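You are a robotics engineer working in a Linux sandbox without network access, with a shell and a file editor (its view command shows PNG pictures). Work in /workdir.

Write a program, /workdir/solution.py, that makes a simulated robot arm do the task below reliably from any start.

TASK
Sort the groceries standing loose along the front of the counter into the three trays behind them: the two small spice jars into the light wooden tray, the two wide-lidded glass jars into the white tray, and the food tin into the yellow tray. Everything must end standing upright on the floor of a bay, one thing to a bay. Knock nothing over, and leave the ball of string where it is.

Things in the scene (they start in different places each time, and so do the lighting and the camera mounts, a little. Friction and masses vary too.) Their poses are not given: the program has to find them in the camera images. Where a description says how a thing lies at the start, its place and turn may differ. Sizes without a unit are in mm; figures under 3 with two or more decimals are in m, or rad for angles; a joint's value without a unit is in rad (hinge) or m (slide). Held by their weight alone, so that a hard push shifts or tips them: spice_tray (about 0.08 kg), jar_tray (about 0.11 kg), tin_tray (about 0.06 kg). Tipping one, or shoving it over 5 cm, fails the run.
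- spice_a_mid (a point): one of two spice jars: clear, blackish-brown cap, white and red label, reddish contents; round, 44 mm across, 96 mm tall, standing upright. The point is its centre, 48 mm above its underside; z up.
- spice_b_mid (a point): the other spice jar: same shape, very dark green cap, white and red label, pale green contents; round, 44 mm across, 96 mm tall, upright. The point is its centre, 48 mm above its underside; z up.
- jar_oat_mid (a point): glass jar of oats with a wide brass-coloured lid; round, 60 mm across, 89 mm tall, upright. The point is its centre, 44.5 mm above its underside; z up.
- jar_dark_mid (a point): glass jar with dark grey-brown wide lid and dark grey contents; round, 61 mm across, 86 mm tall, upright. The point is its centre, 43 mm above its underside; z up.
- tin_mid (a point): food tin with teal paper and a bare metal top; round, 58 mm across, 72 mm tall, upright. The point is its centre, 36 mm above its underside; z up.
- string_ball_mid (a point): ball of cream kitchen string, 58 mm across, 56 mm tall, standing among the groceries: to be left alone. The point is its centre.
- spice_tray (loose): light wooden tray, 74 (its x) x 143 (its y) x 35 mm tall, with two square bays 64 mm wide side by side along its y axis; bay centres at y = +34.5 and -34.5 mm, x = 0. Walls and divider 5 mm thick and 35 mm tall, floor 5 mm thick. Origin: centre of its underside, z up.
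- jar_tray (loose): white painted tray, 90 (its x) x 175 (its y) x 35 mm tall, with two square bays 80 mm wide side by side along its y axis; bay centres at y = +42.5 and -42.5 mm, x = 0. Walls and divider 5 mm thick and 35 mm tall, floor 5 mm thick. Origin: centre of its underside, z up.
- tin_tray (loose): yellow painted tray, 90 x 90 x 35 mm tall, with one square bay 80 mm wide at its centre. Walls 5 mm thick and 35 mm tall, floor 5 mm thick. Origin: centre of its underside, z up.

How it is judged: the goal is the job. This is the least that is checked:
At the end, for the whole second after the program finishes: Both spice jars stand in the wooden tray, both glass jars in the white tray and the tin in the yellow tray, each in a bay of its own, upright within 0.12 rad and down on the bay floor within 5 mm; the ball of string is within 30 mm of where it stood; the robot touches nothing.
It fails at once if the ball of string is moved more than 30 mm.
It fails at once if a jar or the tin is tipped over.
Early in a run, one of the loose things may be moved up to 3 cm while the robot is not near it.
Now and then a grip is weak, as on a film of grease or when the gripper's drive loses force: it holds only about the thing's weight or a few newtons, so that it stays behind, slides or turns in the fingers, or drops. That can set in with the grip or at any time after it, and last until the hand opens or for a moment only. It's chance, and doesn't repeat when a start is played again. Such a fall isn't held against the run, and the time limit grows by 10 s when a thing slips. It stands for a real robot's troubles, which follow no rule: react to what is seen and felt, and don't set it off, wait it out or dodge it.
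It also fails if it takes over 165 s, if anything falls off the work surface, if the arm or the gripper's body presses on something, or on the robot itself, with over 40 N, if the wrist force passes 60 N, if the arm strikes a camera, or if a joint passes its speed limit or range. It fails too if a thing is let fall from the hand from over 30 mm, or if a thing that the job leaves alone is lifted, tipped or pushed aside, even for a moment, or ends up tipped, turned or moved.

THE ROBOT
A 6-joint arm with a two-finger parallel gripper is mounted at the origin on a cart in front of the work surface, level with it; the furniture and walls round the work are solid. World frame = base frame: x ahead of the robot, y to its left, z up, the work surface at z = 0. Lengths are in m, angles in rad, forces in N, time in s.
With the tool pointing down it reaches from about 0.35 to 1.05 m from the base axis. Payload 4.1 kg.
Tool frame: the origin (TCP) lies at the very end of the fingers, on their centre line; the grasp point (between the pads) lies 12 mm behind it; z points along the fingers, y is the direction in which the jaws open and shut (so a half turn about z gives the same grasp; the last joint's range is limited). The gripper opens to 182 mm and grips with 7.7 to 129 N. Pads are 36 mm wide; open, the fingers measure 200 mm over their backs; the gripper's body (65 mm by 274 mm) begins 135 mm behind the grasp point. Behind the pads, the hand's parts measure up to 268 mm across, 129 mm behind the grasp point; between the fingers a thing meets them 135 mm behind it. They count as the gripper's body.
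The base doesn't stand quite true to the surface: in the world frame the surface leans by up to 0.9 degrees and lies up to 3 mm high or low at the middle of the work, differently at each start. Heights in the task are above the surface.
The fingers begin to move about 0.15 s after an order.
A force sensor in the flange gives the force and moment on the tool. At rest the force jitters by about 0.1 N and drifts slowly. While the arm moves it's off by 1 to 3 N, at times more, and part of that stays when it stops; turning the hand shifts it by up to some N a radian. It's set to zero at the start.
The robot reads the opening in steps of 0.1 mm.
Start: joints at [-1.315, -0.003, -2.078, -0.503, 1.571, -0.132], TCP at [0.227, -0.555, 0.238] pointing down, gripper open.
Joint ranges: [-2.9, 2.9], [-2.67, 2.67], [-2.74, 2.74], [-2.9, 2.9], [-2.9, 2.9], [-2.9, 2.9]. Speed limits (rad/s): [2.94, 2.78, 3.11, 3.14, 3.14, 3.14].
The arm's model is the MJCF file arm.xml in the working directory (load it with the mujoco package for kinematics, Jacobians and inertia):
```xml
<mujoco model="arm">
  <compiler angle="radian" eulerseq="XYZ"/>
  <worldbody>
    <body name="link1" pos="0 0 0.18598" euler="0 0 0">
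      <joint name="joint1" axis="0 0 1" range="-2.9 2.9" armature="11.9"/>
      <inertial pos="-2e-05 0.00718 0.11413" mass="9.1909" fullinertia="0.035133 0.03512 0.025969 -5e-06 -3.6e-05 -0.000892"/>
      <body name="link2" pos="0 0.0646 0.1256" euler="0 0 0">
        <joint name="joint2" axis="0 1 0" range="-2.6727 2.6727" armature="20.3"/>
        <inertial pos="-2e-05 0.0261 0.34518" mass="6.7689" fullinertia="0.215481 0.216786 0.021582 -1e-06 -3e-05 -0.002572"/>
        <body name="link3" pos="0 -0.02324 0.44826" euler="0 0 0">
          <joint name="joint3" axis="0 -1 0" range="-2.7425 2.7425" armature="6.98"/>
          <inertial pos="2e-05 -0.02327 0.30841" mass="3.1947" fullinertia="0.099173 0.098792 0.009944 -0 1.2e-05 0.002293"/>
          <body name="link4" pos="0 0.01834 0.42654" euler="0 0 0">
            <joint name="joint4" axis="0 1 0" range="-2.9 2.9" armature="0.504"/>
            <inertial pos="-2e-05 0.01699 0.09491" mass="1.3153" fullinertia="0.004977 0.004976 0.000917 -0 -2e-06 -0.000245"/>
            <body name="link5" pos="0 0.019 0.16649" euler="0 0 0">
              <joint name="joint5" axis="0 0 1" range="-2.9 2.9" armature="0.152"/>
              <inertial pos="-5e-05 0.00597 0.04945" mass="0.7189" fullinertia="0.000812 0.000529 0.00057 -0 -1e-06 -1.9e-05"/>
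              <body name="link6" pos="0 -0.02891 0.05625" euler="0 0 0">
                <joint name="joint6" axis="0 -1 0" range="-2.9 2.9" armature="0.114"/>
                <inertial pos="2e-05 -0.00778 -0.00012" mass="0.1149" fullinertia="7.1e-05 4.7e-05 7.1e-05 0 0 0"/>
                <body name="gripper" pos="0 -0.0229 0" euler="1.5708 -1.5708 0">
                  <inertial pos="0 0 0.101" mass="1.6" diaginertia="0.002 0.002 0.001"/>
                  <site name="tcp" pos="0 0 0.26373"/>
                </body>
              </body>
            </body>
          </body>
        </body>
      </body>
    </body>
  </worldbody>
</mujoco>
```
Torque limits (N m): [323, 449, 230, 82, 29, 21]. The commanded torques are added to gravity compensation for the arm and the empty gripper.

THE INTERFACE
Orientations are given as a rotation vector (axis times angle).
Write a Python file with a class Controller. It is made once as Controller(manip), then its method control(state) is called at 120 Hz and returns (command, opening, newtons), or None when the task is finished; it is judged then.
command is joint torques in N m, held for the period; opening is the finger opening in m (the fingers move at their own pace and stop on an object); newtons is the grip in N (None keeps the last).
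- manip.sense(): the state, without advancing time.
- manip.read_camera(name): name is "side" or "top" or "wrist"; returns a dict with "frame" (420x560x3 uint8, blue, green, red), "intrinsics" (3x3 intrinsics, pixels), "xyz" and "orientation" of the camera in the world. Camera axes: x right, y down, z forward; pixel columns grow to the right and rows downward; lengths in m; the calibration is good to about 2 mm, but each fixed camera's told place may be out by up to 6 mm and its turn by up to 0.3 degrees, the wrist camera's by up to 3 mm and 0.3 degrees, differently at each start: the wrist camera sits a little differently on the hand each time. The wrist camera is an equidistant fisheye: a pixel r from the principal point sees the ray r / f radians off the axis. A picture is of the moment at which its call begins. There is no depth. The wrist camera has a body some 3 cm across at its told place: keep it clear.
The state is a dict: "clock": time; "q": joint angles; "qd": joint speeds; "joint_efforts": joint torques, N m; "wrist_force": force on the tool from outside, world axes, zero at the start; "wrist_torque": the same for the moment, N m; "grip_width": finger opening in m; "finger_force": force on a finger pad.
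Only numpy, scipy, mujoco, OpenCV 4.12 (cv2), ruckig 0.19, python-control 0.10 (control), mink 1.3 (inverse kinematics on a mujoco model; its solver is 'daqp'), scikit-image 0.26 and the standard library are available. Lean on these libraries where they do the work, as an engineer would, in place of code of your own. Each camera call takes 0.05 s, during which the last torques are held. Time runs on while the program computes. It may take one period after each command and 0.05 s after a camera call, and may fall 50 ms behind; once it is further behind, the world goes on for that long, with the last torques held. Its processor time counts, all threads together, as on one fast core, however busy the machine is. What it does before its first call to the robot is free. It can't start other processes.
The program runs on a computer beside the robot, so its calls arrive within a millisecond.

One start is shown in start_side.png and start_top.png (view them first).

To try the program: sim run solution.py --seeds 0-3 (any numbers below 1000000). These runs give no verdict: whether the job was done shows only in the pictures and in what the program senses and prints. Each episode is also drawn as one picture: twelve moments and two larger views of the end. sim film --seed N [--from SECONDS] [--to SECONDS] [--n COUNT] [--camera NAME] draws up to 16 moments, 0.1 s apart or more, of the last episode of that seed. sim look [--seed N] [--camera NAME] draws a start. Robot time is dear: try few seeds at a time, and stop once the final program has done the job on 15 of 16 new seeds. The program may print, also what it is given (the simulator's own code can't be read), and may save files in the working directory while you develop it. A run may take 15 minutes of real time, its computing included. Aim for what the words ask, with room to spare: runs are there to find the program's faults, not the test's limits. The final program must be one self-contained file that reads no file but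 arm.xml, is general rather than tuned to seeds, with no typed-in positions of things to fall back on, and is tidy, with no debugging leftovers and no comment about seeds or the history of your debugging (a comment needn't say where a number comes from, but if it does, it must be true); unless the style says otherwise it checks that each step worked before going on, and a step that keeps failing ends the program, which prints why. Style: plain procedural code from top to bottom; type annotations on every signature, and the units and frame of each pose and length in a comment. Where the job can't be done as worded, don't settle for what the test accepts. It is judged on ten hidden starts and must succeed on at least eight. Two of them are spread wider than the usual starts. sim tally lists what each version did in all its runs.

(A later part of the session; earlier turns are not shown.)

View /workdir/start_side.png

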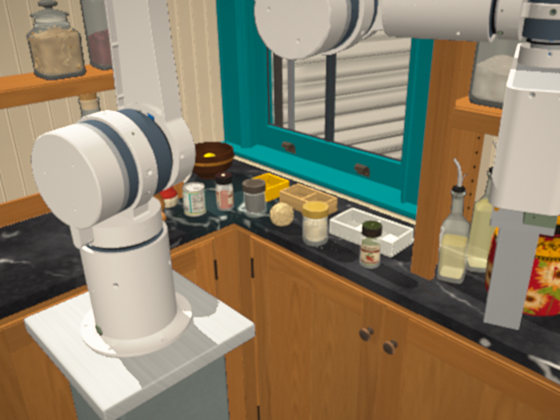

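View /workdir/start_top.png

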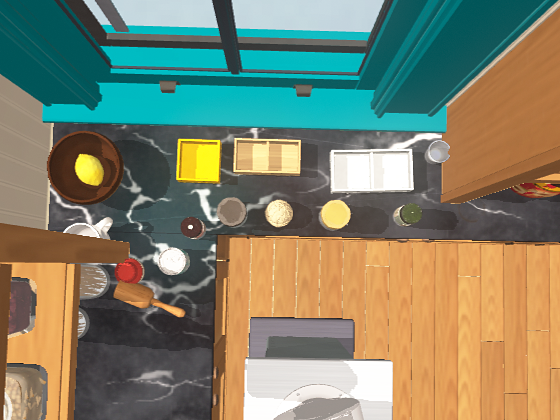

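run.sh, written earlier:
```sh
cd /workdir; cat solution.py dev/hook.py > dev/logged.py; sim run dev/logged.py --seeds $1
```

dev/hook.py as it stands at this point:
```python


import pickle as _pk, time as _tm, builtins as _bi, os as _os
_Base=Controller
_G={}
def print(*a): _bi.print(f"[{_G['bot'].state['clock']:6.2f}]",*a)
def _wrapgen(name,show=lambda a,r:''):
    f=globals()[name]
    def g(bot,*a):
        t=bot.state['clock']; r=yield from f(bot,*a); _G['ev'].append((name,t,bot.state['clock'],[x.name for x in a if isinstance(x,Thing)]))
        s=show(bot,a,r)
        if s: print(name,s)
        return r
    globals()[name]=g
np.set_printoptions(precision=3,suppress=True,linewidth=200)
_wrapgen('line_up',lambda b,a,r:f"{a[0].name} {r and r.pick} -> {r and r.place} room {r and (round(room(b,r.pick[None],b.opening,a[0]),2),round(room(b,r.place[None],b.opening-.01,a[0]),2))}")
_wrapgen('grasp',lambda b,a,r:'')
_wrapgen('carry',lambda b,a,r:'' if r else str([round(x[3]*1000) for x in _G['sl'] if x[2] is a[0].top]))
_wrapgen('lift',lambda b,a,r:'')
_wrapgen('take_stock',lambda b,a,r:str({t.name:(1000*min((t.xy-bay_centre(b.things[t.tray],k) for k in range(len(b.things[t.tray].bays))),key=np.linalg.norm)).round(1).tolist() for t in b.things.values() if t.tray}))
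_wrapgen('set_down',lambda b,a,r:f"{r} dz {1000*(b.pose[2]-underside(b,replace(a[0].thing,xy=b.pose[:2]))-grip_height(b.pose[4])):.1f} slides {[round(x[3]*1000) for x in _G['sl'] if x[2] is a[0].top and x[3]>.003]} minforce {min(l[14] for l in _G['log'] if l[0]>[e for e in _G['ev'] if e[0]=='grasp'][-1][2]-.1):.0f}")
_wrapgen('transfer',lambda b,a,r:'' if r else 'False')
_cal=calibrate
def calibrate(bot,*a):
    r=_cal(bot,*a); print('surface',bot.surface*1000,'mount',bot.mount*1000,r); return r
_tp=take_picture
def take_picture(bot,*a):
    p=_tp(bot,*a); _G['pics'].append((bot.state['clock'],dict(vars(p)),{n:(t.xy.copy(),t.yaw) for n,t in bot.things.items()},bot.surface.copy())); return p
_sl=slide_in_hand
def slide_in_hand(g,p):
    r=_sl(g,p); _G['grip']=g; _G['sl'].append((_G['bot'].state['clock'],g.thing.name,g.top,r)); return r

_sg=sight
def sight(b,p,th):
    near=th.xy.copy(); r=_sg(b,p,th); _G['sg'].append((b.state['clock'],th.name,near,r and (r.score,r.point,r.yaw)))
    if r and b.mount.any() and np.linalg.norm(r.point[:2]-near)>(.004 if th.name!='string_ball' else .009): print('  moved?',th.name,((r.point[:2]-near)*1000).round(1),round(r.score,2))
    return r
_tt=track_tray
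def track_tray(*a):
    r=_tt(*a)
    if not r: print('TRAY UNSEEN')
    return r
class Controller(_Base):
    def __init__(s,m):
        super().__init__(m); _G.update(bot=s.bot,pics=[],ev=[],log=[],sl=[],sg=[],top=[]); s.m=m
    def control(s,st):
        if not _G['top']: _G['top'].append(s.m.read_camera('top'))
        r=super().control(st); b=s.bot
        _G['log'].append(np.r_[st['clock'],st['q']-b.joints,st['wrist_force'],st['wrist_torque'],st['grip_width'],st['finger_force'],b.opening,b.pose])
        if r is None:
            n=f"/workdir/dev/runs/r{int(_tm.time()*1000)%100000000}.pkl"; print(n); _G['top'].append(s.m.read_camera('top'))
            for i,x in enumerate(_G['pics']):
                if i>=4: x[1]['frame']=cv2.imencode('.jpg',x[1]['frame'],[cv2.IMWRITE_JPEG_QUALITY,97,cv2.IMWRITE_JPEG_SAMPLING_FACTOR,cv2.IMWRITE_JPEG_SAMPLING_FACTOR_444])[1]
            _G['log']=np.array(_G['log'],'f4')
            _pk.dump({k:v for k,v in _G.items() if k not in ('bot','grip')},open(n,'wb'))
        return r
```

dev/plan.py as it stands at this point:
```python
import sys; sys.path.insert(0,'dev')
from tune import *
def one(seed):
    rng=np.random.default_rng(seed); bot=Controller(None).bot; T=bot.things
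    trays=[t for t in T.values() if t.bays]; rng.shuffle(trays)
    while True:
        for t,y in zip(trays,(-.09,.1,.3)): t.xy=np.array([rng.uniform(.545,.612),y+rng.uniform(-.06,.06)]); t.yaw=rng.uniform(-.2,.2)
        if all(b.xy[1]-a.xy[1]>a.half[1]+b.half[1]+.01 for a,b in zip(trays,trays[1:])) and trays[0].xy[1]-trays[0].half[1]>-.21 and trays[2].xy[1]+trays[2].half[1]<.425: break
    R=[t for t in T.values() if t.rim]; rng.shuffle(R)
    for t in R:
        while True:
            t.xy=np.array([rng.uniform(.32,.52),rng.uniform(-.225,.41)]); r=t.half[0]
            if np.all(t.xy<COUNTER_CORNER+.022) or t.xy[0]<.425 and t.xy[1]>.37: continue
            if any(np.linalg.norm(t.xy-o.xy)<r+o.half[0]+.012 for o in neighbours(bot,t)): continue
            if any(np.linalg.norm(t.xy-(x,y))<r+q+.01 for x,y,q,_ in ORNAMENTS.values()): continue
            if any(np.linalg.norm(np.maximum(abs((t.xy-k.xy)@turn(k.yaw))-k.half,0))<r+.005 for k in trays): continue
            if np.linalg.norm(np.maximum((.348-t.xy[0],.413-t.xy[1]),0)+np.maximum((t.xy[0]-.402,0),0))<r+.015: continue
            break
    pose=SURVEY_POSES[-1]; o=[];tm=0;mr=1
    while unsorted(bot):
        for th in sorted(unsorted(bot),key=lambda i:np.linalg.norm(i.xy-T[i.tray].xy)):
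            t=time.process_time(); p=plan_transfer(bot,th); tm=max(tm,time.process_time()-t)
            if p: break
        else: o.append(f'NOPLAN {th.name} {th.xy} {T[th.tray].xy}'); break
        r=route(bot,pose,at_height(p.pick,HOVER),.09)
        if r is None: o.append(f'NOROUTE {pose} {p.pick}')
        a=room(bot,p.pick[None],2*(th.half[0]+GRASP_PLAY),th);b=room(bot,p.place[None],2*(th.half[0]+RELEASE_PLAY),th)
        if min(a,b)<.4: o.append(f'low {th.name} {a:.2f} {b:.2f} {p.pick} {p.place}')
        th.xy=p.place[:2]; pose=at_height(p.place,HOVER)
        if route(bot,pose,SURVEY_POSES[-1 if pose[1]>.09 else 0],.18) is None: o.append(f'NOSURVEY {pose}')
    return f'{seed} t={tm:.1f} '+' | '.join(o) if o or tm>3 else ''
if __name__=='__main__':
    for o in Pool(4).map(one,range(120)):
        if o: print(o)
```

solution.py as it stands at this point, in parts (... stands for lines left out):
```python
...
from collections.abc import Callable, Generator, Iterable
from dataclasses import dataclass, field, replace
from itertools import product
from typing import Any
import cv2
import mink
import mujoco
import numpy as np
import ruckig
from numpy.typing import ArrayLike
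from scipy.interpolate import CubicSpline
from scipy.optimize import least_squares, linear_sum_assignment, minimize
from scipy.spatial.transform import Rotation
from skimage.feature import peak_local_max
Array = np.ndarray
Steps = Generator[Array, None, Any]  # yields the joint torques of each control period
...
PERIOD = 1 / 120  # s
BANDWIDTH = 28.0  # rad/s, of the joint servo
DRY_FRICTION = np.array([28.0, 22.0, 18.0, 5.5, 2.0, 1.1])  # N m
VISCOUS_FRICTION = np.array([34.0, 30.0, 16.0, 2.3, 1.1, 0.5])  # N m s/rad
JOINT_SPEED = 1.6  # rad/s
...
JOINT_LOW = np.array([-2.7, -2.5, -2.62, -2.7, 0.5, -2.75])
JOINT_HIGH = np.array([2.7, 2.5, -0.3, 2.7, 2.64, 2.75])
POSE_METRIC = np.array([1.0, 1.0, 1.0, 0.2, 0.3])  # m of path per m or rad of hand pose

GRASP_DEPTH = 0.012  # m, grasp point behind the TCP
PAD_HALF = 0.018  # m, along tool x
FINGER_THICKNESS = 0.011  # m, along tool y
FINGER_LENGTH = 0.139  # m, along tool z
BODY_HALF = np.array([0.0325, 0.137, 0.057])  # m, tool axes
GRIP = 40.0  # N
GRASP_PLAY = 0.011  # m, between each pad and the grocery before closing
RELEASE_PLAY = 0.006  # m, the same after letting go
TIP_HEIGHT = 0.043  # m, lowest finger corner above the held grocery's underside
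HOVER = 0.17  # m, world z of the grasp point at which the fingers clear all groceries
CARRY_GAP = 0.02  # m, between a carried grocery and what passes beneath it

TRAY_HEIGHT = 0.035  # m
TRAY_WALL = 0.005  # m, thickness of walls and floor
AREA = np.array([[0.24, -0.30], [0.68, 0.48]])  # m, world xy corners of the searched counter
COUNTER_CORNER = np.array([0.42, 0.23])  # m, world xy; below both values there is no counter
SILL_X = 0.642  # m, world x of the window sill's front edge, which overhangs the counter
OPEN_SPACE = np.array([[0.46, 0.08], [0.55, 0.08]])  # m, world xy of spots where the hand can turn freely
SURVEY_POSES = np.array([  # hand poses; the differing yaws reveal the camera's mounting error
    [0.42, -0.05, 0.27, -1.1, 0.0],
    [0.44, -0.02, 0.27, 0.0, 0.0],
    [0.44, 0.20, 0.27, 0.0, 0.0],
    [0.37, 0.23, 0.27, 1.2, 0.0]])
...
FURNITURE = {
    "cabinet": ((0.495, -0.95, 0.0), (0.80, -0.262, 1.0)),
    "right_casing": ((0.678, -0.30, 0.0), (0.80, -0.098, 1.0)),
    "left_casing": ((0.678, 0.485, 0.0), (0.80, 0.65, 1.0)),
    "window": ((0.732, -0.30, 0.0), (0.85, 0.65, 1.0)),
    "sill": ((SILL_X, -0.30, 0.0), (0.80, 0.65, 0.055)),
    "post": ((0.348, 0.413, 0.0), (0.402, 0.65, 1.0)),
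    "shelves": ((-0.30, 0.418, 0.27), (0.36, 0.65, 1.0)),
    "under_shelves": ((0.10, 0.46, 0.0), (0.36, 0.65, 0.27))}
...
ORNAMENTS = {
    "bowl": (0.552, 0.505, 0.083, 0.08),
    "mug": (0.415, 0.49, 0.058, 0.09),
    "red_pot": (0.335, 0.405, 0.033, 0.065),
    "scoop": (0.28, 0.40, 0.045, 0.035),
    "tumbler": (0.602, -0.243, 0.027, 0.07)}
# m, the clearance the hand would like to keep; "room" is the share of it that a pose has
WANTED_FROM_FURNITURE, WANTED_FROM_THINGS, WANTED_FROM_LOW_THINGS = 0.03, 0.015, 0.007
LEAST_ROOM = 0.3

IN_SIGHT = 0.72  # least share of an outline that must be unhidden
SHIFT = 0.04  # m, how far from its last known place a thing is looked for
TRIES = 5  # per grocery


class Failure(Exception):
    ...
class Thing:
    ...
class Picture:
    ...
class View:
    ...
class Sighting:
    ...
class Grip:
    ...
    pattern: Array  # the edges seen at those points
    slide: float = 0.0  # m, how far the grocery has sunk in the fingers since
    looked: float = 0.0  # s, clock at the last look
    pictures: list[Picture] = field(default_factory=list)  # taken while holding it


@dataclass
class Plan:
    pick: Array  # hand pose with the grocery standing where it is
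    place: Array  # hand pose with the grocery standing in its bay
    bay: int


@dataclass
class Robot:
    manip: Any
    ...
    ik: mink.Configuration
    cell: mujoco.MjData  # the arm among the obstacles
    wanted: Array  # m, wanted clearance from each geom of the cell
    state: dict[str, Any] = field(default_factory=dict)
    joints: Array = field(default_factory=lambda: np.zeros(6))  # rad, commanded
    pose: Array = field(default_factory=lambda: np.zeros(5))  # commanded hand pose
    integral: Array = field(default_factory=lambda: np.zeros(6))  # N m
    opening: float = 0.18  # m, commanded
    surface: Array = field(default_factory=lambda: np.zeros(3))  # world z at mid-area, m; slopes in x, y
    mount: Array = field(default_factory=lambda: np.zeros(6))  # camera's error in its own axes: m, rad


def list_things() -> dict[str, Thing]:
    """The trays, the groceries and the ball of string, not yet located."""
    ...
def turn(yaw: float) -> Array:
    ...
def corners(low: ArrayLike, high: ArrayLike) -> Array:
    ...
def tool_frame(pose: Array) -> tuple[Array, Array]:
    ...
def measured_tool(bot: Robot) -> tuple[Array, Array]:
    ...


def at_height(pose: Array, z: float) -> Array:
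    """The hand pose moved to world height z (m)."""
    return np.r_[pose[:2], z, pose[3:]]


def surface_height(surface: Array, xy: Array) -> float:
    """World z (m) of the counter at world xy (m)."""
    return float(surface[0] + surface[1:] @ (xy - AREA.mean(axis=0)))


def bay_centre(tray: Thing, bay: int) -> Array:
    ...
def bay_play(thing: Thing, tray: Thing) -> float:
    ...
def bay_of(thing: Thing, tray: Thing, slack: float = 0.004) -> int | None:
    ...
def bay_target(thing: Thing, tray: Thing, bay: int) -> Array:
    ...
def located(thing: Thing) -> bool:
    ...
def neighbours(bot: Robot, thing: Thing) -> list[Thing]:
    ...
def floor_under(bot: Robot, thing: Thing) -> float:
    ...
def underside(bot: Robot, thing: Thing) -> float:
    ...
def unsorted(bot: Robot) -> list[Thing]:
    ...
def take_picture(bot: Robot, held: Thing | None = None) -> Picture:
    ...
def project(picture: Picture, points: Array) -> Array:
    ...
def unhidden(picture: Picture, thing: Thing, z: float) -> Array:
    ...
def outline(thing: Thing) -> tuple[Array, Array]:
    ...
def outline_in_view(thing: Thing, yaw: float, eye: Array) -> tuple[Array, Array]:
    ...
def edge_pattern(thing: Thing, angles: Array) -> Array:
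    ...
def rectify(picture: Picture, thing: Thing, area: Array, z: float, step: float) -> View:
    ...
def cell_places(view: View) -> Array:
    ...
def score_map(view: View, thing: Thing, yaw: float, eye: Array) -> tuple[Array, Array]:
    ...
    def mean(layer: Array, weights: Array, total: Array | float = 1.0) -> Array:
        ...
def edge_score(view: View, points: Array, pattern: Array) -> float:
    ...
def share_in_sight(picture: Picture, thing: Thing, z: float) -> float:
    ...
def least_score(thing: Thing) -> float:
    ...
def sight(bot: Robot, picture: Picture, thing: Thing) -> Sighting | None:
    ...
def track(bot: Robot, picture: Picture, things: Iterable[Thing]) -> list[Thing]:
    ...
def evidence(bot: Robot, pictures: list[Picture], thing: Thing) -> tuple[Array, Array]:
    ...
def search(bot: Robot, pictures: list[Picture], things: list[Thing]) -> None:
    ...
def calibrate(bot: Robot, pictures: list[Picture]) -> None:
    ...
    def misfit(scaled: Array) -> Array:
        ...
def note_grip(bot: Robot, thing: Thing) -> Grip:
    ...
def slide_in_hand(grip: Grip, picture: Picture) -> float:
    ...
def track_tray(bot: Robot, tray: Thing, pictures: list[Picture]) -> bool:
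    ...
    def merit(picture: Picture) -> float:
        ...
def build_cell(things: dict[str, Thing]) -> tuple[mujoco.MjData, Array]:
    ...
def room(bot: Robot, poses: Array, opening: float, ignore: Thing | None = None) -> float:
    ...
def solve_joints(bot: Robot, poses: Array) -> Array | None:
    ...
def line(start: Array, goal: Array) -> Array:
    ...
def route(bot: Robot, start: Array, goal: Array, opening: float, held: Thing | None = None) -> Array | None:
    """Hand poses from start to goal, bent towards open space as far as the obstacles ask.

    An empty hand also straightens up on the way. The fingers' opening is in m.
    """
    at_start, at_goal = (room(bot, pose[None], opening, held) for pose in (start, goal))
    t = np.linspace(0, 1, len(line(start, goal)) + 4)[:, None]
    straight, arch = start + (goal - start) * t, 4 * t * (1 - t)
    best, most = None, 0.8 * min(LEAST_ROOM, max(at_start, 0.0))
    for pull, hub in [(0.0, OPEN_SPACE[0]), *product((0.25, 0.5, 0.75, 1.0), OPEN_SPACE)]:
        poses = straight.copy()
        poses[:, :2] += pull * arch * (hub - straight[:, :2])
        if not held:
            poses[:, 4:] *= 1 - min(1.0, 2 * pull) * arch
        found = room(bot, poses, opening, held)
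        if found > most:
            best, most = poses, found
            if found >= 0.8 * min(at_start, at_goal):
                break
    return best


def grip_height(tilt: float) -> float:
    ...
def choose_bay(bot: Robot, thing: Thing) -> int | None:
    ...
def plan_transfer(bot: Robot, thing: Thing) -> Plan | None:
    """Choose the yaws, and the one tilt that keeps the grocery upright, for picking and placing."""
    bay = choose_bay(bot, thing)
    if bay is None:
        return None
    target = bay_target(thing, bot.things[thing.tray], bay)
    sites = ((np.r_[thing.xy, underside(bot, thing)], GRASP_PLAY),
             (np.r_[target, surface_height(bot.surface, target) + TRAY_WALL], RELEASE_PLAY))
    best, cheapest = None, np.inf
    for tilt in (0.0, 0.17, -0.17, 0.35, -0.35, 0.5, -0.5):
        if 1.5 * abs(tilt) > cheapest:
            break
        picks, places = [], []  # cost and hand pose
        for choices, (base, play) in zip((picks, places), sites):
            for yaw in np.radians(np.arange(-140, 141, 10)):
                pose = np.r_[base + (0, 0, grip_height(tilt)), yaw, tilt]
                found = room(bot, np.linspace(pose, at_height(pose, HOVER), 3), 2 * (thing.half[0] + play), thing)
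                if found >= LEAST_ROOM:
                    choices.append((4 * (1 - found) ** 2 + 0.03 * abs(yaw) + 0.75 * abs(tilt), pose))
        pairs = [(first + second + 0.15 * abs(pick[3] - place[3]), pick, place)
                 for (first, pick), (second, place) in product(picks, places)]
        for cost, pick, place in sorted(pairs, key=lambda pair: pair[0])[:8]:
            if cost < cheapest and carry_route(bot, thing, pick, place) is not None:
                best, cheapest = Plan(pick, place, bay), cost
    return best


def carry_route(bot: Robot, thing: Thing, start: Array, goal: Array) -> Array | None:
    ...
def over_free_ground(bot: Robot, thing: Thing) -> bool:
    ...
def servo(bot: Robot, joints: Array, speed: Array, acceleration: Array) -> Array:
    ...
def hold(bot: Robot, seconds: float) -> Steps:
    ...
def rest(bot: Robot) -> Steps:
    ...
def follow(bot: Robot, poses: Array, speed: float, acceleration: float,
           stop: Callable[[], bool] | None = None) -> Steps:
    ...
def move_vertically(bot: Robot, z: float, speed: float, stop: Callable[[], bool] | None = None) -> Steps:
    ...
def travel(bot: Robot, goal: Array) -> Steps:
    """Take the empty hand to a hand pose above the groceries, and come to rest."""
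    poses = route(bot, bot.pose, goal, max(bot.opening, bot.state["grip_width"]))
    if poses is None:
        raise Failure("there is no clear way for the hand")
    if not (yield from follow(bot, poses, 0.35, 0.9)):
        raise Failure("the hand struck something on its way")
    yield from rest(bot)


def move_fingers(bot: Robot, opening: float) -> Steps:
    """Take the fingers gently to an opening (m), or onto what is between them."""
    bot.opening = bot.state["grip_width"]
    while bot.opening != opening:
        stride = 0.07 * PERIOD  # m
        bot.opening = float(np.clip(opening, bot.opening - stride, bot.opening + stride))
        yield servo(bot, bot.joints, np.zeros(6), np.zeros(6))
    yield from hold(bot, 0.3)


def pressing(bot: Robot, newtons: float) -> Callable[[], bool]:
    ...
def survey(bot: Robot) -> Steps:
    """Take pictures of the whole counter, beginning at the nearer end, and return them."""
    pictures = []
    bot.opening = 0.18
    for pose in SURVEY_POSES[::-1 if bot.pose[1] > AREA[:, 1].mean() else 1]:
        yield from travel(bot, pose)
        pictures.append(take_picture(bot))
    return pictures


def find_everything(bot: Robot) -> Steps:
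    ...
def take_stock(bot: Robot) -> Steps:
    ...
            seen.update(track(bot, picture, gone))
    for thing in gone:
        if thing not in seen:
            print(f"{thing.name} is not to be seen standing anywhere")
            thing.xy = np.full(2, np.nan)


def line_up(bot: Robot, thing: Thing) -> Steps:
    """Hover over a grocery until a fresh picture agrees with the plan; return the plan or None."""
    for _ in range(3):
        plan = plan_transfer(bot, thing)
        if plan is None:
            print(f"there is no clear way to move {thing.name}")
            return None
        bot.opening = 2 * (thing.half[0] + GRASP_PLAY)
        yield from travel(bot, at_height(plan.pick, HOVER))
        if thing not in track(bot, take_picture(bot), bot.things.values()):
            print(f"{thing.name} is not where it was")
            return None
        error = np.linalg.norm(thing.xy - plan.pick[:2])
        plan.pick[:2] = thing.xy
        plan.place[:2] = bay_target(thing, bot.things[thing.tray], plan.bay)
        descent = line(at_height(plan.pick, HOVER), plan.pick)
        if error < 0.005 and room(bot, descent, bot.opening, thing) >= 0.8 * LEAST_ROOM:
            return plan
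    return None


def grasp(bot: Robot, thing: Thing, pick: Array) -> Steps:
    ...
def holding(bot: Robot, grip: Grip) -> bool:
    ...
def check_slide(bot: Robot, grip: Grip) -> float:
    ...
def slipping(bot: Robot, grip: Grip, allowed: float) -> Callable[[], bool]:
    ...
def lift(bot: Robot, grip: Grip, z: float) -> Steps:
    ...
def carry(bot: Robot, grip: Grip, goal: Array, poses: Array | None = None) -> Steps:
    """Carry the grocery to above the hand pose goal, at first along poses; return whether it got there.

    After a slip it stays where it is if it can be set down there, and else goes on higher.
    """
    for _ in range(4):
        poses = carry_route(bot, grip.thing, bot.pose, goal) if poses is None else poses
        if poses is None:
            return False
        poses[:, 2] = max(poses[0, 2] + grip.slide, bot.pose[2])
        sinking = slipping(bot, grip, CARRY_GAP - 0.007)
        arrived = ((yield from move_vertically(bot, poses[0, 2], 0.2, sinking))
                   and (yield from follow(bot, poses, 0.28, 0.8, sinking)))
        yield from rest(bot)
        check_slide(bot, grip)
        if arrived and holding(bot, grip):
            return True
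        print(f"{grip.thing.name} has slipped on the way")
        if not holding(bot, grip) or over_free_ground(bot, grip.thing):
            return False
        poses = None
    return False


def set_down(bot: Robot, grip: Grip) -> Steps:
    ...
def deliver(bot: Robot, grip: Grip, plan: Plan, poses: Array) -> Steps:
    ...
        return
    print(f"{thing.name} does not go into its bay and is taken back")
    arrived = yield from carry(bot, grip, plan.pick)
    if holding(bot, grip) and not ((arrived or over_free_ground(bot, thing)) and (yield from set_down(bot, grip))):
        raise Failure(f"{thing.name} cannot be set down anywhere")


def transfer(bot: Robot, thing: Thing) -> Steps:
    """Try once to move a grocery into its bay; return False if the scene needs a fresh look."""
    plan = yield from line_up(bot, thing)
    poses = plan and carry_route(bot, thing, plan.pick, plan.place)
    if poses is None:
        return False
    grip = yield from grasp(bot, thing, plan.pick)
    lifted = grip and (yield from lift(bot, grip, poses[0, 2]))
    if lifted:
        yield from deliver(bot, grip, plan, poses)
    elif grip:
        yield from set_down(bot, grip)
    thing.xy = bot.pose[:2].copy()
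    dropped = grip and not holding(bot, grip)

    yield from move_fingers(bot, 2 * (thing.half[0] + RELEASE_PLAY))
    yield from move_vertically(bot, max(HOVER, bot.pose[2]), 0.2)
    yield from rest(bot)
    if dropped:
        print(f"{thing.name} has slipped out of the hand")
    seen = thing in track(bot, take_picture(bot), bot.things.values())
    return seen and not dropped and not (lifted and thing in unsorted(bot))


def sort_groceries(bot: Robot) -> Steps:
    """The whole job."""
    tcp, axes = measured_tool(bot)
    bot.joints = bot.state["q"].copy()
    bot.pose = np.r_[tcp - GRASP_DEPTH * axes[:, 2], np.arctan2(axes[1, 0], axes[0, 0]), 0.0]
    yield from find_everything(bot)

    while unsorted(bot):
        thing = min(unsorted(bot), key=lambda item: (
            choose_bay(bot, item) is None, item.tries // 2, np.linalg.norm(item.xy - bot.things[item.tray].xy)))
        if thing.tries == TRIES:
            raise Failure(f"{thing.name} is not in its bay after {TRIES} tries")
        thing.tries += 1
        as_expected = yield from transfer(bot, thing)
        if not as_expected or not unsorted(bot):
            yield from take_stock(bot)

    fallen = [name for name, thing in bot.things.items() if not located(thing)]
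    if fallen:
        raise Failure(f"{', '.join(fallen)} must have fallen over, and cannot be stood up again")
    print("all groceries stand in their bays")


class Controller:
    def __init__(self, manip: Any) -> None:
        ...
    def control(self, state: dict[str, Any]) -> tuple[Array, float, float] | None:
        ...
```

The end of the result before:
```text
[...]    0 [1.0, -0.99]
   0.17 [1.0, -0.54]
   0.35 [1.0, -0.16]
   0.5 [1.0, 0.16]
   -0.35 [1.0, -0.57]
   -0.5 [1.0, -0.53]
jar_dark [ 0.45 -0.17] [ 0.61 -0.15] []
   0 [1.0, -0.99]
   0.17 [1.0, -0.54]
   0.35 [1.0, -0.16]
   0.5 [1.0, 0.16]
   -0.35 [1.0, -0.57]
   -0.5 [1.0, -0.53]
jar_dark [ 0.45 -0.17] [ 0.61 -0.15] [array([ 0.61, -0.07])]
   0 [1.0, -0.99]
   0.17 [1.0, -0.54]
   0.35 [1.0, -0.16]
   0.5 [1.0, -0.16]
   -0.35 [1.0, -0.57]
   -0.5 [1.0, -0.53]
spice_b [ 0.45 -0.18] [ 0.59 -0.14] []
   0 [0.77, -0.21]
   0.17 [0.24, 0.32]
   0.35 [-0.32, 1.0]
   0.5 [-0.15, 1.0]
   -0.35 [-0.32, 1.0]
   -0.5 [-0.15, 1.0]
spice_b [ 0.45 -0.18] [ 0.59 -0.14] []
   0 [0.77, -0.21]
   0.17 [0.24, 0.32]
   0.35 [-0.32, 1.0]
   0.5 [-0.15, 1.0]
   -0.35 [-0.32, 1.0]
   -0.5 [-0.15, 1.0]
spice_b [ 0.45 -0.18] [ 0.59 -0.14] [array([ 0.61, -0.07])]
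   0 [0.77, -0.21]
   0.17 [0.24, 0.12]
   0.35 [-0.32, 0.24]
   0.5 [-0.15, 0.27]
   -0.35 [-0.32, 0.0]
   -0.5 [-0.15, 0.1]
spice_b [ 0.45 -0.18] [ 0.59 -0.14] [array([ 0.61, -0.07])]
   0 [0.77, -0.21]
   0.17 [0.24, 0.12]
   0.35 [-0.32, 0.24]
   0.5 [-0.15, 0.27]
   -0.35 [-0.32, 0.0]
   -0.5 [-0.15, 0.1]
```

```bash
cd /workdir; python - <<'E'
s=open('solution.py').read()
def rep(a,b):
    global s
    assert a in s,a
    s=s.replace(a,b)
def between(a,b,new):
    global s
    i=s.index(a); j=s.index(b,i); s=s[:i]+new+s[j:]
rep("LEAST_ROOM = 0.3","LEAST_ROOM = 0.2")
rep("0.5, -0.5):","0.5, -0.5, 0.65, -0.65):")
rep('''def surface_height(''','''def lookout(pose: Array) -> Array:
    """The hand pose above a grasp or release pose from which the camera sees the grocery whole."""
    back = 0.1 * np.tan(max(0.0, pose[4] - 0.2))  # m
    return at_height(pose, HOVER) - np.r_[turn(pose[3]) @ (back, 0.0), 0.0, 0.0, 0.0]


def surface_height(''')
rep('''                found = room(bot, np.linspace(pose, at_height(pose, HOVER), 3), 2 * (thing.half[0] + play), thing)
''','''                way_up = np.vstack([np.linspace(pose, at_height(pose, HOVER), 3), lookout(pose)])
                found = room(bot, way_up, 2 * (thing.half[0] + play), thing)
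''')
rep('''    bot.opening = 0.18
    for pose in SURVEY_POSES[::-1 if bot.pose[1] > AREA[:, 1].mean() else 1]:
        yield from travel(bot, pose)
''','''    for pose in SURVEY_POSES[::-1 if bot.pose[1] > AREA[:, 1].mean() else 1]:
        yield from travel(bot, pose)
        if bot.opening < WIDE_OPEN:
            bot.opening = WIDE_OPEN
            yield from hold(bot, 0.6)
            yield from rest(bot)
''')
rep("opening: float = 0.18  # m, commanded","opening: float = WIDE_OPEN  # m, commanded")
rep("GRIP = 40.0  # N\n","GRIP = 40.0  # N\nWIDE_OPEN = 0.18  # m, opening at which the fingers hide least\n")
between('def line_up','def grasp','''def next_job(bot: Robot) -> Plan | None:
    """A plan for the next grocery that can be moved.

    Bays are filled from the right, where the corner leaves the fingers least choice.
    """
    def rank(thing: Thing) -> tuple[int, float]:
        return thing.tries // 2, bay_centre(bot.things[thing.tray], choose_bay(bot, thing) or 0)[1]

    plans = (plan_transfer(bot, thing) for thing in sorted(unsorted(bot), key=rank))
    return next(filter(None, plans), None)


def line_up(bot: Robot, plan: Plan) -> Steps:
    """Look at the grocery from above until the picture agrees with the plan; return that plan or None."""
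    thing = plan.thing
    for _ in range(3):
        bot.opening = 2 * (thing.half[0] + GRASP_PLAY)
        yield from travel(bot, lookout(plan.pick))
        if thing not in track(bot, take_picture(bot), bot.things.values()):
            print(f"{thing.name} is not where it was")
            return None
        error = np.linalg.norm(thing.xy - plan.pick[:2])
        plan.pick[:2] = thing.xy
        plan.place[:2] = bay_target(thing, bot.things[thing.tray], plan.bay)
        descent = line(at_height(plan.pick, HOVER), plan.pick)
        if error < 0.005 and room(bot, descent, bot.opening, thing) >= LEAST_ROOM:
            return plan
        plan = plan_transfer(bot, thing)
        if plan is None:
            break
    return None


''')
rep('''class Plan:
''','''class Plan:
    thing: Thing
''')
rep("Plan(pick, place, bay)","Plan(thing, pick, place, bay)")
rep('''def transfer(bot: Robot, thing: Thing) -> Steps:''','''def transfer(bot: Robot, plan: Plan) -> Steps:''')
rep('''    plan = yield from line_up(bot, thing)
''','''    thing = plan.thing
    plan = yield from line_up(bot, plan)
''')
rep('''    yield from rest(bot)
    if dropped:''','''    yield from travel(bot, lookout(bot.pose))
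    if dropped:''')
between('        thing = min(unsorted','        if not as_expected','''        plan = next_job(bot)
        if plan is None:
            raise Failure(f"there is no clear way to move {', '.join(thing.name for thing in unsorted(bot))}")
        if plan.thing.tries == TRIES:
            raise Failure(f"{plan.thing.name} is not in its bay after {TRIES} tries")
        plan.thing.tries += 1
        as_expected = yield from transfer(bot, plan)
''')
rep('''    at_start, at_goal = (room''','''    if np.linalg.norm((goal - start) * POSE_METRIC) < 0.001:
        return line(start, goal)
    at_start, at_goal = (room''')
open('solution.py','w').write(s)
s=open('dev/hook.py').read()
between("_wrapgen('line_up'","_wrapgen('grasp'","""_wrapgen('line_up',lambda b,a,r:f"{a[0].thing.name} {r and r.pick} -> {r and r.place} room {r and (round(room(b,r.pick[None],b.opening,r.thing),2),round(room(b,r.place[None],b.opening-.01,r.thing),2))}")
""")
open('dev/hook.py','w').write(s)
s=open('dev/plan.py').read()
between("        for th in sorted","        r=route","""        t=time.process_time(); p=next_job(bot); tm=max(tm,time.process_time()-t)
        if not p: o.append(f'NOPLAN {[(th.name,th.xy,T[th.tray].xy) for th in unsorted(bot)]}'); break
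        th=p.thing
""")
rep("at_height(p.pick,HOVER)","lookout(p.pick)");rep("at_height(p.place,HOVER)","lookout(p.place)");rep(",.18) is None",",.072) is None");rep("range(120)","range(240)")
open('dev/plan.py','w').write(s)
E
time OMP_NUM_THREADS=1 python dev/plan.py
```

```text
8 t=1.3 NOPLAN [('jar_dark', array([ 0.45, -0.17]), array([ 0.61, -0.11]))]
15 t=0.7 low spice_b 0.24 0.32 [ 0.45 -0.18  0.06 -1.22  0.17] [ 0.59 -0.14  0.06 -0.87  0.17]
34 t=0.8 low jar_oat 1.00 0.31 [ 0.45 -0.04  0.06 -1.57  0.5 ] [ 0.61 -0.16  0.07 -0.7   0.5 ]
38 t=0.7 low spice_a 0.36 1.00 [ 0.34  0.32  0.05 -1.4   0.  ] [ 0.56 -0.08  0.06 -1.05  0.  ]
39 t=0.6 low jar_dark 1.00 0.38 [ 0.41  0.26  0.05 -0.35  0.  ] [0.6  0.38 0.06 0.17 0.  ]
53 t=0.7 low jar_oat 1.00 0.39 [0.33 0.3  0.06 2.27 0.35] [ 0.61  0.38  0.07 -0.17  0.35]
62 t=0.7 low spice_b 0.30 0.57 [ 0.44 -0.21  0.05  0.    0.  ] [ 0.59 -0.09  0.06 -0.7   0.  ]
75 t=0.7 low tin 0.66 0.36 [ 0.41  0.28  0.05 -0.52  0.  ] [ 0.56 -0.14  0.06 -0.87  0.  ]
77 t=0.5 low spice_b 0.26 1.00 [ 0.33  0.29  0.06 -1.92  0.17] [ 0.56  0.12  0.06 -1.57  0.17]
109 t=0.7 low spice_b 0.39 1.00 [ 0.46  0.41  0.06 -0.7  -0.17] [ 0.56  0.38  0.06 -1.57 -0.17]
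113 t=0.7 low spice_b 0.25 0.53 [0.48 0.4  0.06 1.57 0.35] [ 0.6   0.37  0.07 -0.17  0.35]
139 t=0.7 low jar_oat 0.38 1.00 [ 0.41  0.34  0.05 -1.75  0.  ] [ 0.55 -0.08  0.06 -1.22  0.  ]
141 t=0.7 low tin 1.00 0.35 [ 0.48  0.16  0.06 -0.7   0.5 ] [ 0.61 -0.15  0.07 -0.7   0.5 ]
151 t=0.7 low spice_a 1.00 0.36 [0.44 0.26 0.06 0.7  0.17] [ 0.61 -0.08  0.06 -0.17  0.17]
159 t=0.9 low spice_a 1.00 0.28 [ 0.46  0.24  0.06  0.7  -0.5 ] [ 0.55 -0.17  0.07  1.92 -0.5 ]
165 t=0.7 low spice_b 0.39 1.00 [ 0.39  0.36  0.06 -0.87 -0.17] [ 0.59  0.1   0.06  2.27 -0.17]
168 t=0.6 low spice_b 0.34 1.00 [ 0.46  0.31  0.05 -0.35  0.  ] [ 0.55  0.12  0.06 -1.22  0.  ]
189 t=0.7 low tin 0.39 1.00 [0.44 0.39 0.06 1.92 0.17] [ 0.55 -0.09  0.06  0.    0.17]
195 t=0.7 low spice_a 0.24 0.50 [0.49 0.41 0.06 1.4  0.5 ] [0.58 0.35 0.07 1.57 0.5 ]
209 t=0.6 low spice_b 1.00 0.23 [0.47 0.08 0.05 0.35 0.  ] [0.59 0.39 0.06 0.35 0.  ]
216 t=0.7 NOROUTE [ 0.56 -0.15  0.17  2.27 -0.17] [ 0.38  0.35  0.06 -0.52 -0.35]
225 t=1.0 NOPLAN [('jar_oat', array([ 0.46, -0.1 ]), array([ 0.61, -0.12]))]

real	1m30.085s
user	5m28.342s
sys	0m0.283s
```

```bash
cd /workdir; python - <<'E'
s=open('solution.py').read()
i=s.index('    poses = route(bot, bot.pose, goal, max('); j=s.index('def move_fingers')
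s=s[:i]+'''    opening = max(bot.opening, bot.state["grip_width"])
    legs = [route(bot, bot.pose, goal, opening)]
    if legs[0] is None:
        halfway = np.r_[OPEN_SPACE.mean(axis=0), 0.2, (bot.pose[3] + goal[3]) / 2, 0.0]
        legs = [route(bot, bot.pose, halfway, opening), route(bot, halfway, goal, opening)]
    if any(poses is None for poses in legs):
        raise Failure("there is no clear way for the hand")
    for poses in legs:
        if not (yield from follow(bot, poses, 0.35, 0.9)):
            raise Failure("the hand struck something on its way")
        yield from rest(bot)


'''+s[j:]
open('solution.py','w').write(s)
E
mkdir -p dev/old; mv dev/runs/* dev/old/; bash dev/run.sh 8,9,10,11,12,13,14,16 2>&1 | grep -v drawn
```

```text
seed 8: ran (82.57 s, 10.22 s of it while the program computed)
  peaks (forces smoothed over 0.04 s; joint_speed as a share of its limit): {'wrist_N': 19.58, 'joint_speed': 0.51}
  printed:
    [  6.38] surface [0.138 1.43  0.154] mount [ 0.395  0.026  0.064 -0.646 -0.2   -1.544] None
    [ 12.74] line_up jar_dark [ 0.45  -0.121  0.055 -0.873  0.   ] -> [ 0.557 -0.126  0.06  -0.873  0.   ] room (1.0, 0.79)
    [ 19.44] set_down True dz -0.8 slides [] minforce 40
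    [ 22.82] line_up jar_oat [ 0.45   0.183  0.055 -0.873  0.   ] -> [ 0.559 -0.041  0.06  -0.873  0.   ] room (1.0, 1.0)
    [ 26.85] jar_oat is slipping as it is lifted
    [ 26.93] set_down False dz 83.6 slides [6, 6, 6] minforce 38
    [ 28.20] transfer False
    [ 35.33]   moved? jar_dark [-4.4  6.8] 1.55
    [ 35.33]   moved? jar_dark [-4.9 -4.4] 1.47
    [ 35.33] jar_oat is not to be seen standing anywhere
    [ 35.33] take_stock {'spice_a': [-275.5, -28.3], 'spice_b': [-161.0, -296.7], 'jar_oat': [nan, nan], 'jar_dark': [-7.4, -0.4], 'tin': [-120.7, -1.5]}
    [ 38.38]   moved? jar_dark [ 7.5 -0.6] 1.61
    [ 38.38] line_up tin [0.449 0.078 0.055 0.    0.   ] -> [0.569 0.079 0.06  0.    0.   ] room (1.0, 1.0)
    [ 46.42] set_down True dz -0.9 slides [] minforce 40
    [ 49.89] line_up spice_b [ 0.455 -0.022  0.055  0.     0.   ] -> [0.613 0.273 0.06  0.    0.   ] room (1.0, 0.7)
    [ 59.06] set_down True dz -1.5 slides [] minforce 40
    [ 63.00] line_up spice_a [ 0.337  0.317  0.055 -1.222  0.   ] -> [0.613 0.345 0.06  0.    0.   ] room (1.0, 0.52)
    [ 71.57] set_down True dz -2.0 slides [] minforce 40
    [ 79.91]   moved? jar_dark [-3.7  3.1] 1.45
    [ 79.91]   moved? jar_dark [-4.5 -4.4] 1.45
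    [ 79.91] jar_oat is not to be seen standing anywhere
    [ 79.91] take_stock {'spice_a': [-1.3, -0.7], 'spice_b': [-6.8, -1.1], 'jar_oat': [nan, nan], 'jar_dark': [-7.6, -0.9], 'tin': [-1.6, 0.1]}
    [ 79.91] stopped: jar_oat must have fallen over, and cannot be stood up again
    [ 79.91] /workdir/dev/runs/r23976814.pkl
seed 9: ran (79.81 s, 7.9 s of it while the program computed)
  peaks (forces smoothed over 0.04 s; joint_speed as a share of its limit): {'wrist_N': 4.91, 'joint_speed': 0.51}
  printed:
    [  6.38] surface [ -0.531  -4.786 -10.252] mount [-0.519  1.141 -0.024 -0.473 -0.88   3.186] None
    [ 12.71] line_up spice_a [ 0.455  0.212  0.059 -0.698  0.35 ] -> [ 0.599 -0.134  0.067 -0.698  0.35 ] room (1.0, 0.97)
    [ 21.48] set_down True dz -2.4 slides [] minforce 40
    [ 26.47] line_up spice_b [ 0.334  0.341  0.055 -1.222 -0.17 ] -> [ 0.595 -0.067  0.063  2.269 -0.17 ] room (0.54, 0.63)
    [ 34.21] TRAY UNSEEN
    [ 36.53] set_down True dz -3.3 slides [] minforce 40
    [ 40.95] line_up jar_oat [ 0.461 -0.124  0.057 -0.349  0.   ] -> [ 0.571  0.062  0.059 -0.349  0.   ] room (1.0, 1.0)
    [ 48.07] set_down True dz 0.2 slides [] minforce 40
    [ 50.95] line_up jar_dark [ 0.467  0.082  0.055 -0.873  0.   ] -> [ 0.565  0.146  0.058 -0.873  0.   ] room (1.0, 1.0)
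    [ 58.58] set_down True dz -0.3 slides [] minforce 40
    [ 62.19] line_up tin [ 0.45   0.385  0.054 -0.698 -0.17 ] -> [ 0.552  0.283  0.06  -0.698 -0.17 ] room (1.0, 1.0)
    [ 68.84] set_down True dz -1.1 slides [] minforce 40
    [ 77.50] take_stock {'spice_a': [-1.1, 0.5], 'spice_b': [0.8, -0.6], 'jar_oat': [-1.1, -2.6], 'jar_dark': [0.9, -3.2], 'tin': [0.2, -1.1]}
    [ 77.50] all groceries stand in their bays
    [ 77.50] /workdir/dev/runs/r23996280.pkl
seed 10: ran (90.23 s, 8.85 s of it while the program computed)
  peaks (forces smoothed over 0.04 s; joint_speed as a share of its limit): {'wrist_N': 4.33, 'joint_speed': 0.51}
  printed:
    [  6.38] surface [-0.549 -8.36  11.022] mount [ 2.236 -0.399 -0.336  1.046  0.918  3.626] None
    [ 12.62] line_up spice_a [ 0.454  0.07   0.054 -0.698  0.   ] -> [ 0.578 -0.095  0.056 -0.698  0.   ] room (1.0, 1.0)
    [ 20.32] set_down True dz 0.6 slides [] minforce 40
    [ 24.20] line_up spice_b [ 0.376  0.311  0.058 -0.873  0.   ] -> [ 0.583 -0.027  0.057 -0.873  0.   ] room (0.98, 0.77)
    [ 26.84] the fingers did not close firmly on spice_b
    [ 29.07] line_up spice_b [ 0.376  0.311  0.058 -0.873  0.   ] -> [ 0.583 -0.027  0.057 -0.873  0.   ] room (0.98, 0.77)
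    [ 36.78] set_down True dz 1.4 slides [] minforce 40
    [ 41.67] line_up jar_dark [ 0.459 -0.212  0.051  2.094  0.   ] -> [0.584 0.07  0.058 2.443 0.   ] room (0.7, 1.0)
    [ 44.33] the fingers did not close firmly on jar_dark
    [ 47.08] line_up jar_dark [ 0.459 -0.211  0.054  2.094 -0.17 ] -> [ 0.584  0.07   0.061  2.269 -0.17 ] room (1.0, 1.0)
    [ 55.50] set_down True dz -1.9 slides [] minforce 40
    [ 60.49] line_up jar_oat [ 0.462  0.365  0.057 -0.873  0.   ] -> [ 0.579  0.156  0.059 -0.873  0.   ] room (1.0, 0.92)
    [ 67.43] set_down True dz 0.9 slides [] minforce 40
    [ 70.97] line_up tin [ 0.457 -0.033  0.053  0.     0.   ] -> [0.578 0.339 0.061 0.    0.   ] room (1.0, 1.0)
    [ 79.56] set_down True dz 0.7 slides [] minforce 16
    [ 87.94] take_stock {'spice_a': [-1.0, 0.8], 'spice_b': [0.0, 1.3], 'jar_oat': [-0.0, 0.7], 'jar_dark': [-1.7, -1.8], 'tin': [-0.5, -0.7]}
    [ 87.94] all groceries stand in their bays
    [ 87.94] /workdir/dev/runs/r23870287.pkl
seed 11: ran (90.22 s, 8.76 s of it while the program computed)
  peaks (forces smoothed over 0.04 s; joint_speed as a share of its limit): {'wrist_N': 4.65, 'joint_speed': 0.51}
  printed:
    [  6.38] surface [-3.94   2.476 -3.275] mount [-1.445 -0.962 -1.696  1.534 -1.201  1.96 ] None
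    [ 12.89] line_up jar_dark [ 0.344  0.308  0.05  -1.047  0.   ] -> [ 0.561 -0.121  0.057 -0.873  0.   ] room (0.99, 0.83)
    [ 22.32] set_down True dz 1.4 slides [] minforce 40
    [ 26.09] line_up jar_oat [ 0.475  0.317  0.05  -0.873  0.   ] -> [ 0.568 -0.039  0.057 -0.873  0.   ] room (1.0, 1.0)
    [ 34.78] set_down True dz 0.9 slides [] minforce 40
    [ 38.04] line_up tin [ 0.453 -0.017  0.051  0.     0.   ] -> [0.563 0.126 0.056 0.    0.   ] room (1.0, 1.0)
    [ 43.31]   moved? tin_tray [1.1 4.7] 1.71
    [ 45.66] set_down True dz 0.1 slides [] minforce 40
    [ 47.33]   moved? tin_tray [-3.  -5.4] 1.71
    [ 49.22] line_up spice_a [ 0.466 -0.138  0.052 -0.349  0.   ] -> [ 0.576  0.263  0.056 -0.349  0.   ] room (1.0, 1.0)
    [ 51.76] the fingers did not close firmly on spice_a
    [ 54.03] line_up spice_a [ 0.467 -0.137  0.052 -0.349  0.   ] -> [ 0.576  0.263  0.056 -0.349  0.   ] room (1.0, 1.0)
    [ 60.04]   moved? spice_tray [2.7 3. ] 1.74
    [ 62.69] set_down True dz -0.4 slides [] minforce 40
    [ 66.25]   moved? spice_tray [-3.1 -3.3] 1.72
    [ 66.25]   moved? spice_a [-4.3  0.4] 1.75
    [ 66.25] line_up spice_b [0.466 0.202 0.051 0.873 0.   ] -> [0.582 0.331 0.056 0.873 0.   ] room (1.0, 0.81)
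    [ 69.12] the fingers did not close firmly on spice_b
    [ 71.52] line_up spice_b [0.464 0.201 0.051 0.873 0.   ] -> [0.582 0.331 0.056 0.873 0.   ] room (1.0, 0.81)
    [ 80.04] set_down True dz 0.1 slides [] minforce 40
    [ 88.09]   moved? jar_dark [-0.9  4.4] 1.68
    [ 88.09]   moved? jar_dark [-4.1 -3.3] 1.73
    [ 88.09] take_stock {'spice_a': [1.4, 1.6], 'spice_b': [0.1, 0.5], 'jar_oat': [2.0, -2.5], 'jar_dark': [-4.0, -2.4], 'tin': [0.9, 5.2]}
    [ 88.09] all groceries stand in their bays
    [ 88.09] /workdir/dev/runs/r23969358.pkl
seed 12: ran (76.35 s, 8.26 s of it while the program computed)
  peaks (forces smoothed over 0.04 s; joint_speed as a share of its limit): {'wrist_N': 4.45, 'joint_speed': 0.51}
  printed:
    [  6.38] surface [ 1.729 -2.649 -5.215] mount [ 1.346  1.051  0.981 -0.68  -1.001 -1.773] None
    [ 13.00] line_up spice_a [ 0.455 -0.183  0.061 -1.222  0.17 ] -> [ 0.585 -0.124  0.065 -0.873  0.17 ] room (1.0, 0.97)
    [ 18.02] TRAY UNSEEN
    [ 19.88] set_down True dz 1.4 slides [] minforce 40
    [ 23.72] line_up spice_b [ 0.451  0.249  0.059 -0.873  0.17 ] -> [ 0.59  -0.055  0.065 -0.873  0.17 ] room (1.0, 0.74)
    [ 32.39] set_down True dz 2.1 slides [] minforce 40
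    [ 35.69] line_up jar_oat [0.478 0.099 0.057 0.    0.   ] -> [0.559 0.047 0.062 0.    0.   ] room (1.0, 1.0)
    [ 42.31] set_down True dz 1.0 slides [] minforce 40
    [ 46.10] line_up jar_dark [ 0.355  0.285  0.056 -0.873  0.   ] -> [ 0.564  0.131  0.061 -0.873  0.   ] room (1.0, 1.0)
    [ 53.38] set_down True dz 4.7 slides [] minforce 25
    [ 55.03]   moved? jar_dark [4.5 4.3] 1.73
    [ 57.23] line_up tin [ 0.473 -0.098  0.058  0.175  0.   ] -> [0.569 0.271 0.06  0.175 0.   ] room (0.95, 1.0)
    [ 65.81] set_down True dz 0.4 slides [] minforce 40
    [ 74.00]   moved? jar_oat [-2.9 -6.9] 1.33
    [ 74.00]   moved? jar_oat [3.4 7. ] 1.8
    [ 74.00] take_stock {'spice_a': [-0.2, -0.1], 'spice_b': [-1.1, 0.5], 'jar_oat': [1.1, 0.7], 'jar_dark': [3.0, 4.7], 'tin': [1.4, -1.5]}
    [ 74.00] all groceries stand in their bays
    [ 74.00] /workdir/dev/runs/r24044327.pkl
seed 13: ran (76.73 s, 8.28 s of it while the program computed)
  peaks (forces smoothed over 0.04 s; joint_speed as a share of its limit): {'wrist_N': 6.0, 'joint_speed': 0.51}
  printed:
    [  6.38] surface [-1.105 -0.627  5.231] mount [-1.323  1.186 -0.267 -0.107 -1.42   2.333] None
    [ 12.47] line_up spice_a [ 0.461  0.175  0.057 -0.873  0.17 ] -> [ 0.548 -0.152  0.06  -0.873  0.17 ] room (1.0, 1.0)
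    [ 20.79] set_down True dz -0.4 slides [] minforce 40
    [ 24.78] line_up spice_b [ 0.475  0.373  0.055 -1.047  0.   ] -> [ 0.551 -0.082  0.058 -1.047  0.   ] room (1.0, 1.0)
    [ 33.56] set_down True dz -0.1 slides [] minforce 40
    [ 36.96] line_up jar_dark [ 0.449 -0.018  0.056  0.    -0.17 ] -> [ 0.554  0.034  0.061  0.    -0.17 ] room (1.0, 1.0)
    [ 43.80] set_down True dz -1.0 slides [] minforce 40
    [ 47.62] line_up jar_oat [ 0.449  0.284  0.055 -1.047  0.   ] -> [ 0.563  0.12   0.059 -1.047  0.   ] room (1.0, 1.0)
    [ 54.52] set_down True dz -0.8 slides [] minforce 40
    [ 57.77] line_up tin [ 0.458  0.09   0.054 -0.175  0.   ] -> [ 0.606  0.258  0.06  -0.175  0.   ] room (1.0, 1.0)
    [ 66.02] set_down True dz -1.5 slides [] minforce 40
    [ 74.45] take_stock {'spice_a': [0.2, -0.6], 'spice_b': [-0.1, 0.2], 'jar_oat': [1.5, 0.2], 'jar_dark': [1.3, 0.5], 'tin': [-1.5, 0.6]}
    [ 74.45] all groceries stand in their bays
    [ 74.45] /workdir/dev/runs/r24134983.pkl
seed 14: ran (75.71 s, 8.1 s of it while the program computed)
  peaks (forces smoothed over 0.04 s; joint_speed as a share of its limit): {'wrist_N': 4.47, 'joint_speed': 0.51}
  printed:
    [  6.38] surface [-1.341  3.047  1.836] mount [ 0.341 -0.255 -0.65   0.245  0.304  4.263] None
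    [ 12.74] line_up jar_dark [ 0.457  0.018  0.056 -1.396  0.17 ] -> [ 0.566 -0.142  0.061 -0.873  0.17 ] room (1.0, 0.94)
    [ 19.65] set_down True dz 1.5 slides [] minforce 40
    [ 23.48] line_up jar_oat [ 0.363  0.285  0.054 -0.873  0.   ] -> [ 0.562 -0.056  0.059 -0.873  0.   ] room (1.0, 1.0)
    [ 32.01] set_down True dz 3.2 slides [] minforce 40
    [ 35.38] line_up spice_a [0.466 0.116 0.054 0.    0.   ] -> [0.568 0.065 0.059 0.    0.   ] room (1.0, 1.0)
    [ 42.27] set_down True dz 0.7 slides [] minforce 40
    [ 45.55] line_up spice_b [ 0.484  0.2    0.054 -0.873  0.   ] -> [ 0.562  0.135  0.059 -0.873  0.   ] room (1.0, 1.0)
    [ 52.14] set_down True dz 0.7 slides [] minforce 40
    [ 55.76] line_up tin [ 0.437 -0.125  0.053 -0.175  0.   ] -> [ 0.581  0.29   0.059 -0.175  0.   ] room (1.0, 1.0)
    [ 64.98] set_down True dz -2.6 slides [] minforce 40
    [ 73.40] take_stock {'spice_a': [-1.1, -1.7], 'spice_b': [-2.7, 1.4], 'jar_oat': [-2.3, -1.1], 'jar_dark': [-0.6, -2.6], 'tin': [1.8, -1.0]}
    [ 73.40] all groceries stand in their bays
    [ 73.40] /workdir/dev/runs/r24122972.pkl
seed 16: ran (81.93 s, 9.74 s of it while the program computed)
  peaks (forces smoothed over 0.04 s; joint_speed as a share of its limit): {'wrist_N': 4.63, 'joint_speed': 0.51}
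  printed:
    [  6.38] surface [ 2.129 -3.475 -4.942] mount [ 0.755 -0.721  0.737  0.916 -1.823  0.379] None
    [ 13.16] line_up spice_a [ 0.497 -0.107  0.061 -1.047  0.17 ] -> [ 0.6   -0.083  0.065 -0.349  0.17 ] room (1.0, 0.94)
    [ 19.67] set_down True dz -0.0 slides [] minforce 40
    [ 23.00] line_up spice_b [ 0.458 -0.023  0.058  0.     0.   ] -> [ 0.602 -0.014  0.062  0.     0.   ] room (1.0, 0.48)
    [ 25.87] the fingers did not close firmly on spice_b
    [ 28.80] line_up spice_b [ 0.459 -0.021  0.058  0.     0.   ] -> [ 0.602 -0.014  0.062  0.     0.   ] room (1.0, 0.49)
    [ 35.62] set_down True dz 0.1 slides [] minforce 40
    [ 39.08] line_up jar_oat [ 0.452  0.192  0.057 -0.698  0.   ] -> [ 0.59   0.094  0.062 -0.698  0.   ] room (1.0, 0.96)
    [ 45.93] set_down True dz 0.2 slides [] minforce 40
    [ 49.82] line_up jar_dark [ 0.457  0.388  0.059 -0.698 -0.17 ] -> [ 0.584  0.179  0.064 -2.094 -0.17 ] room (1.0, 0.8)
    [ 57.58] set_down True dz 0.4 slides [] minforce 40
    [ 62.87] line_up tin [ 0.482 -0.191  0.058  1.571  0.   ] -> [0.543 0.301 0.061 1.571 0.   ] room (1.0, 1.0)
    [ 71.69] set_down True dz -0.6 slides [] minforce 40
    [ 79.63] take_stock {'spice_a': [0.2, 1.1], 'spice_b': [0.9, 1.1], 'jar_oat': [-0.3, -0.4], 'jar_dark': [-1.4, 0.5], 'tin': [-0.6, -1.4]}
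    [ 79.63] all groceries stand in their bays
    [ 79.63] /workdir/dev/runs/r24167926.pkl
8 run
```

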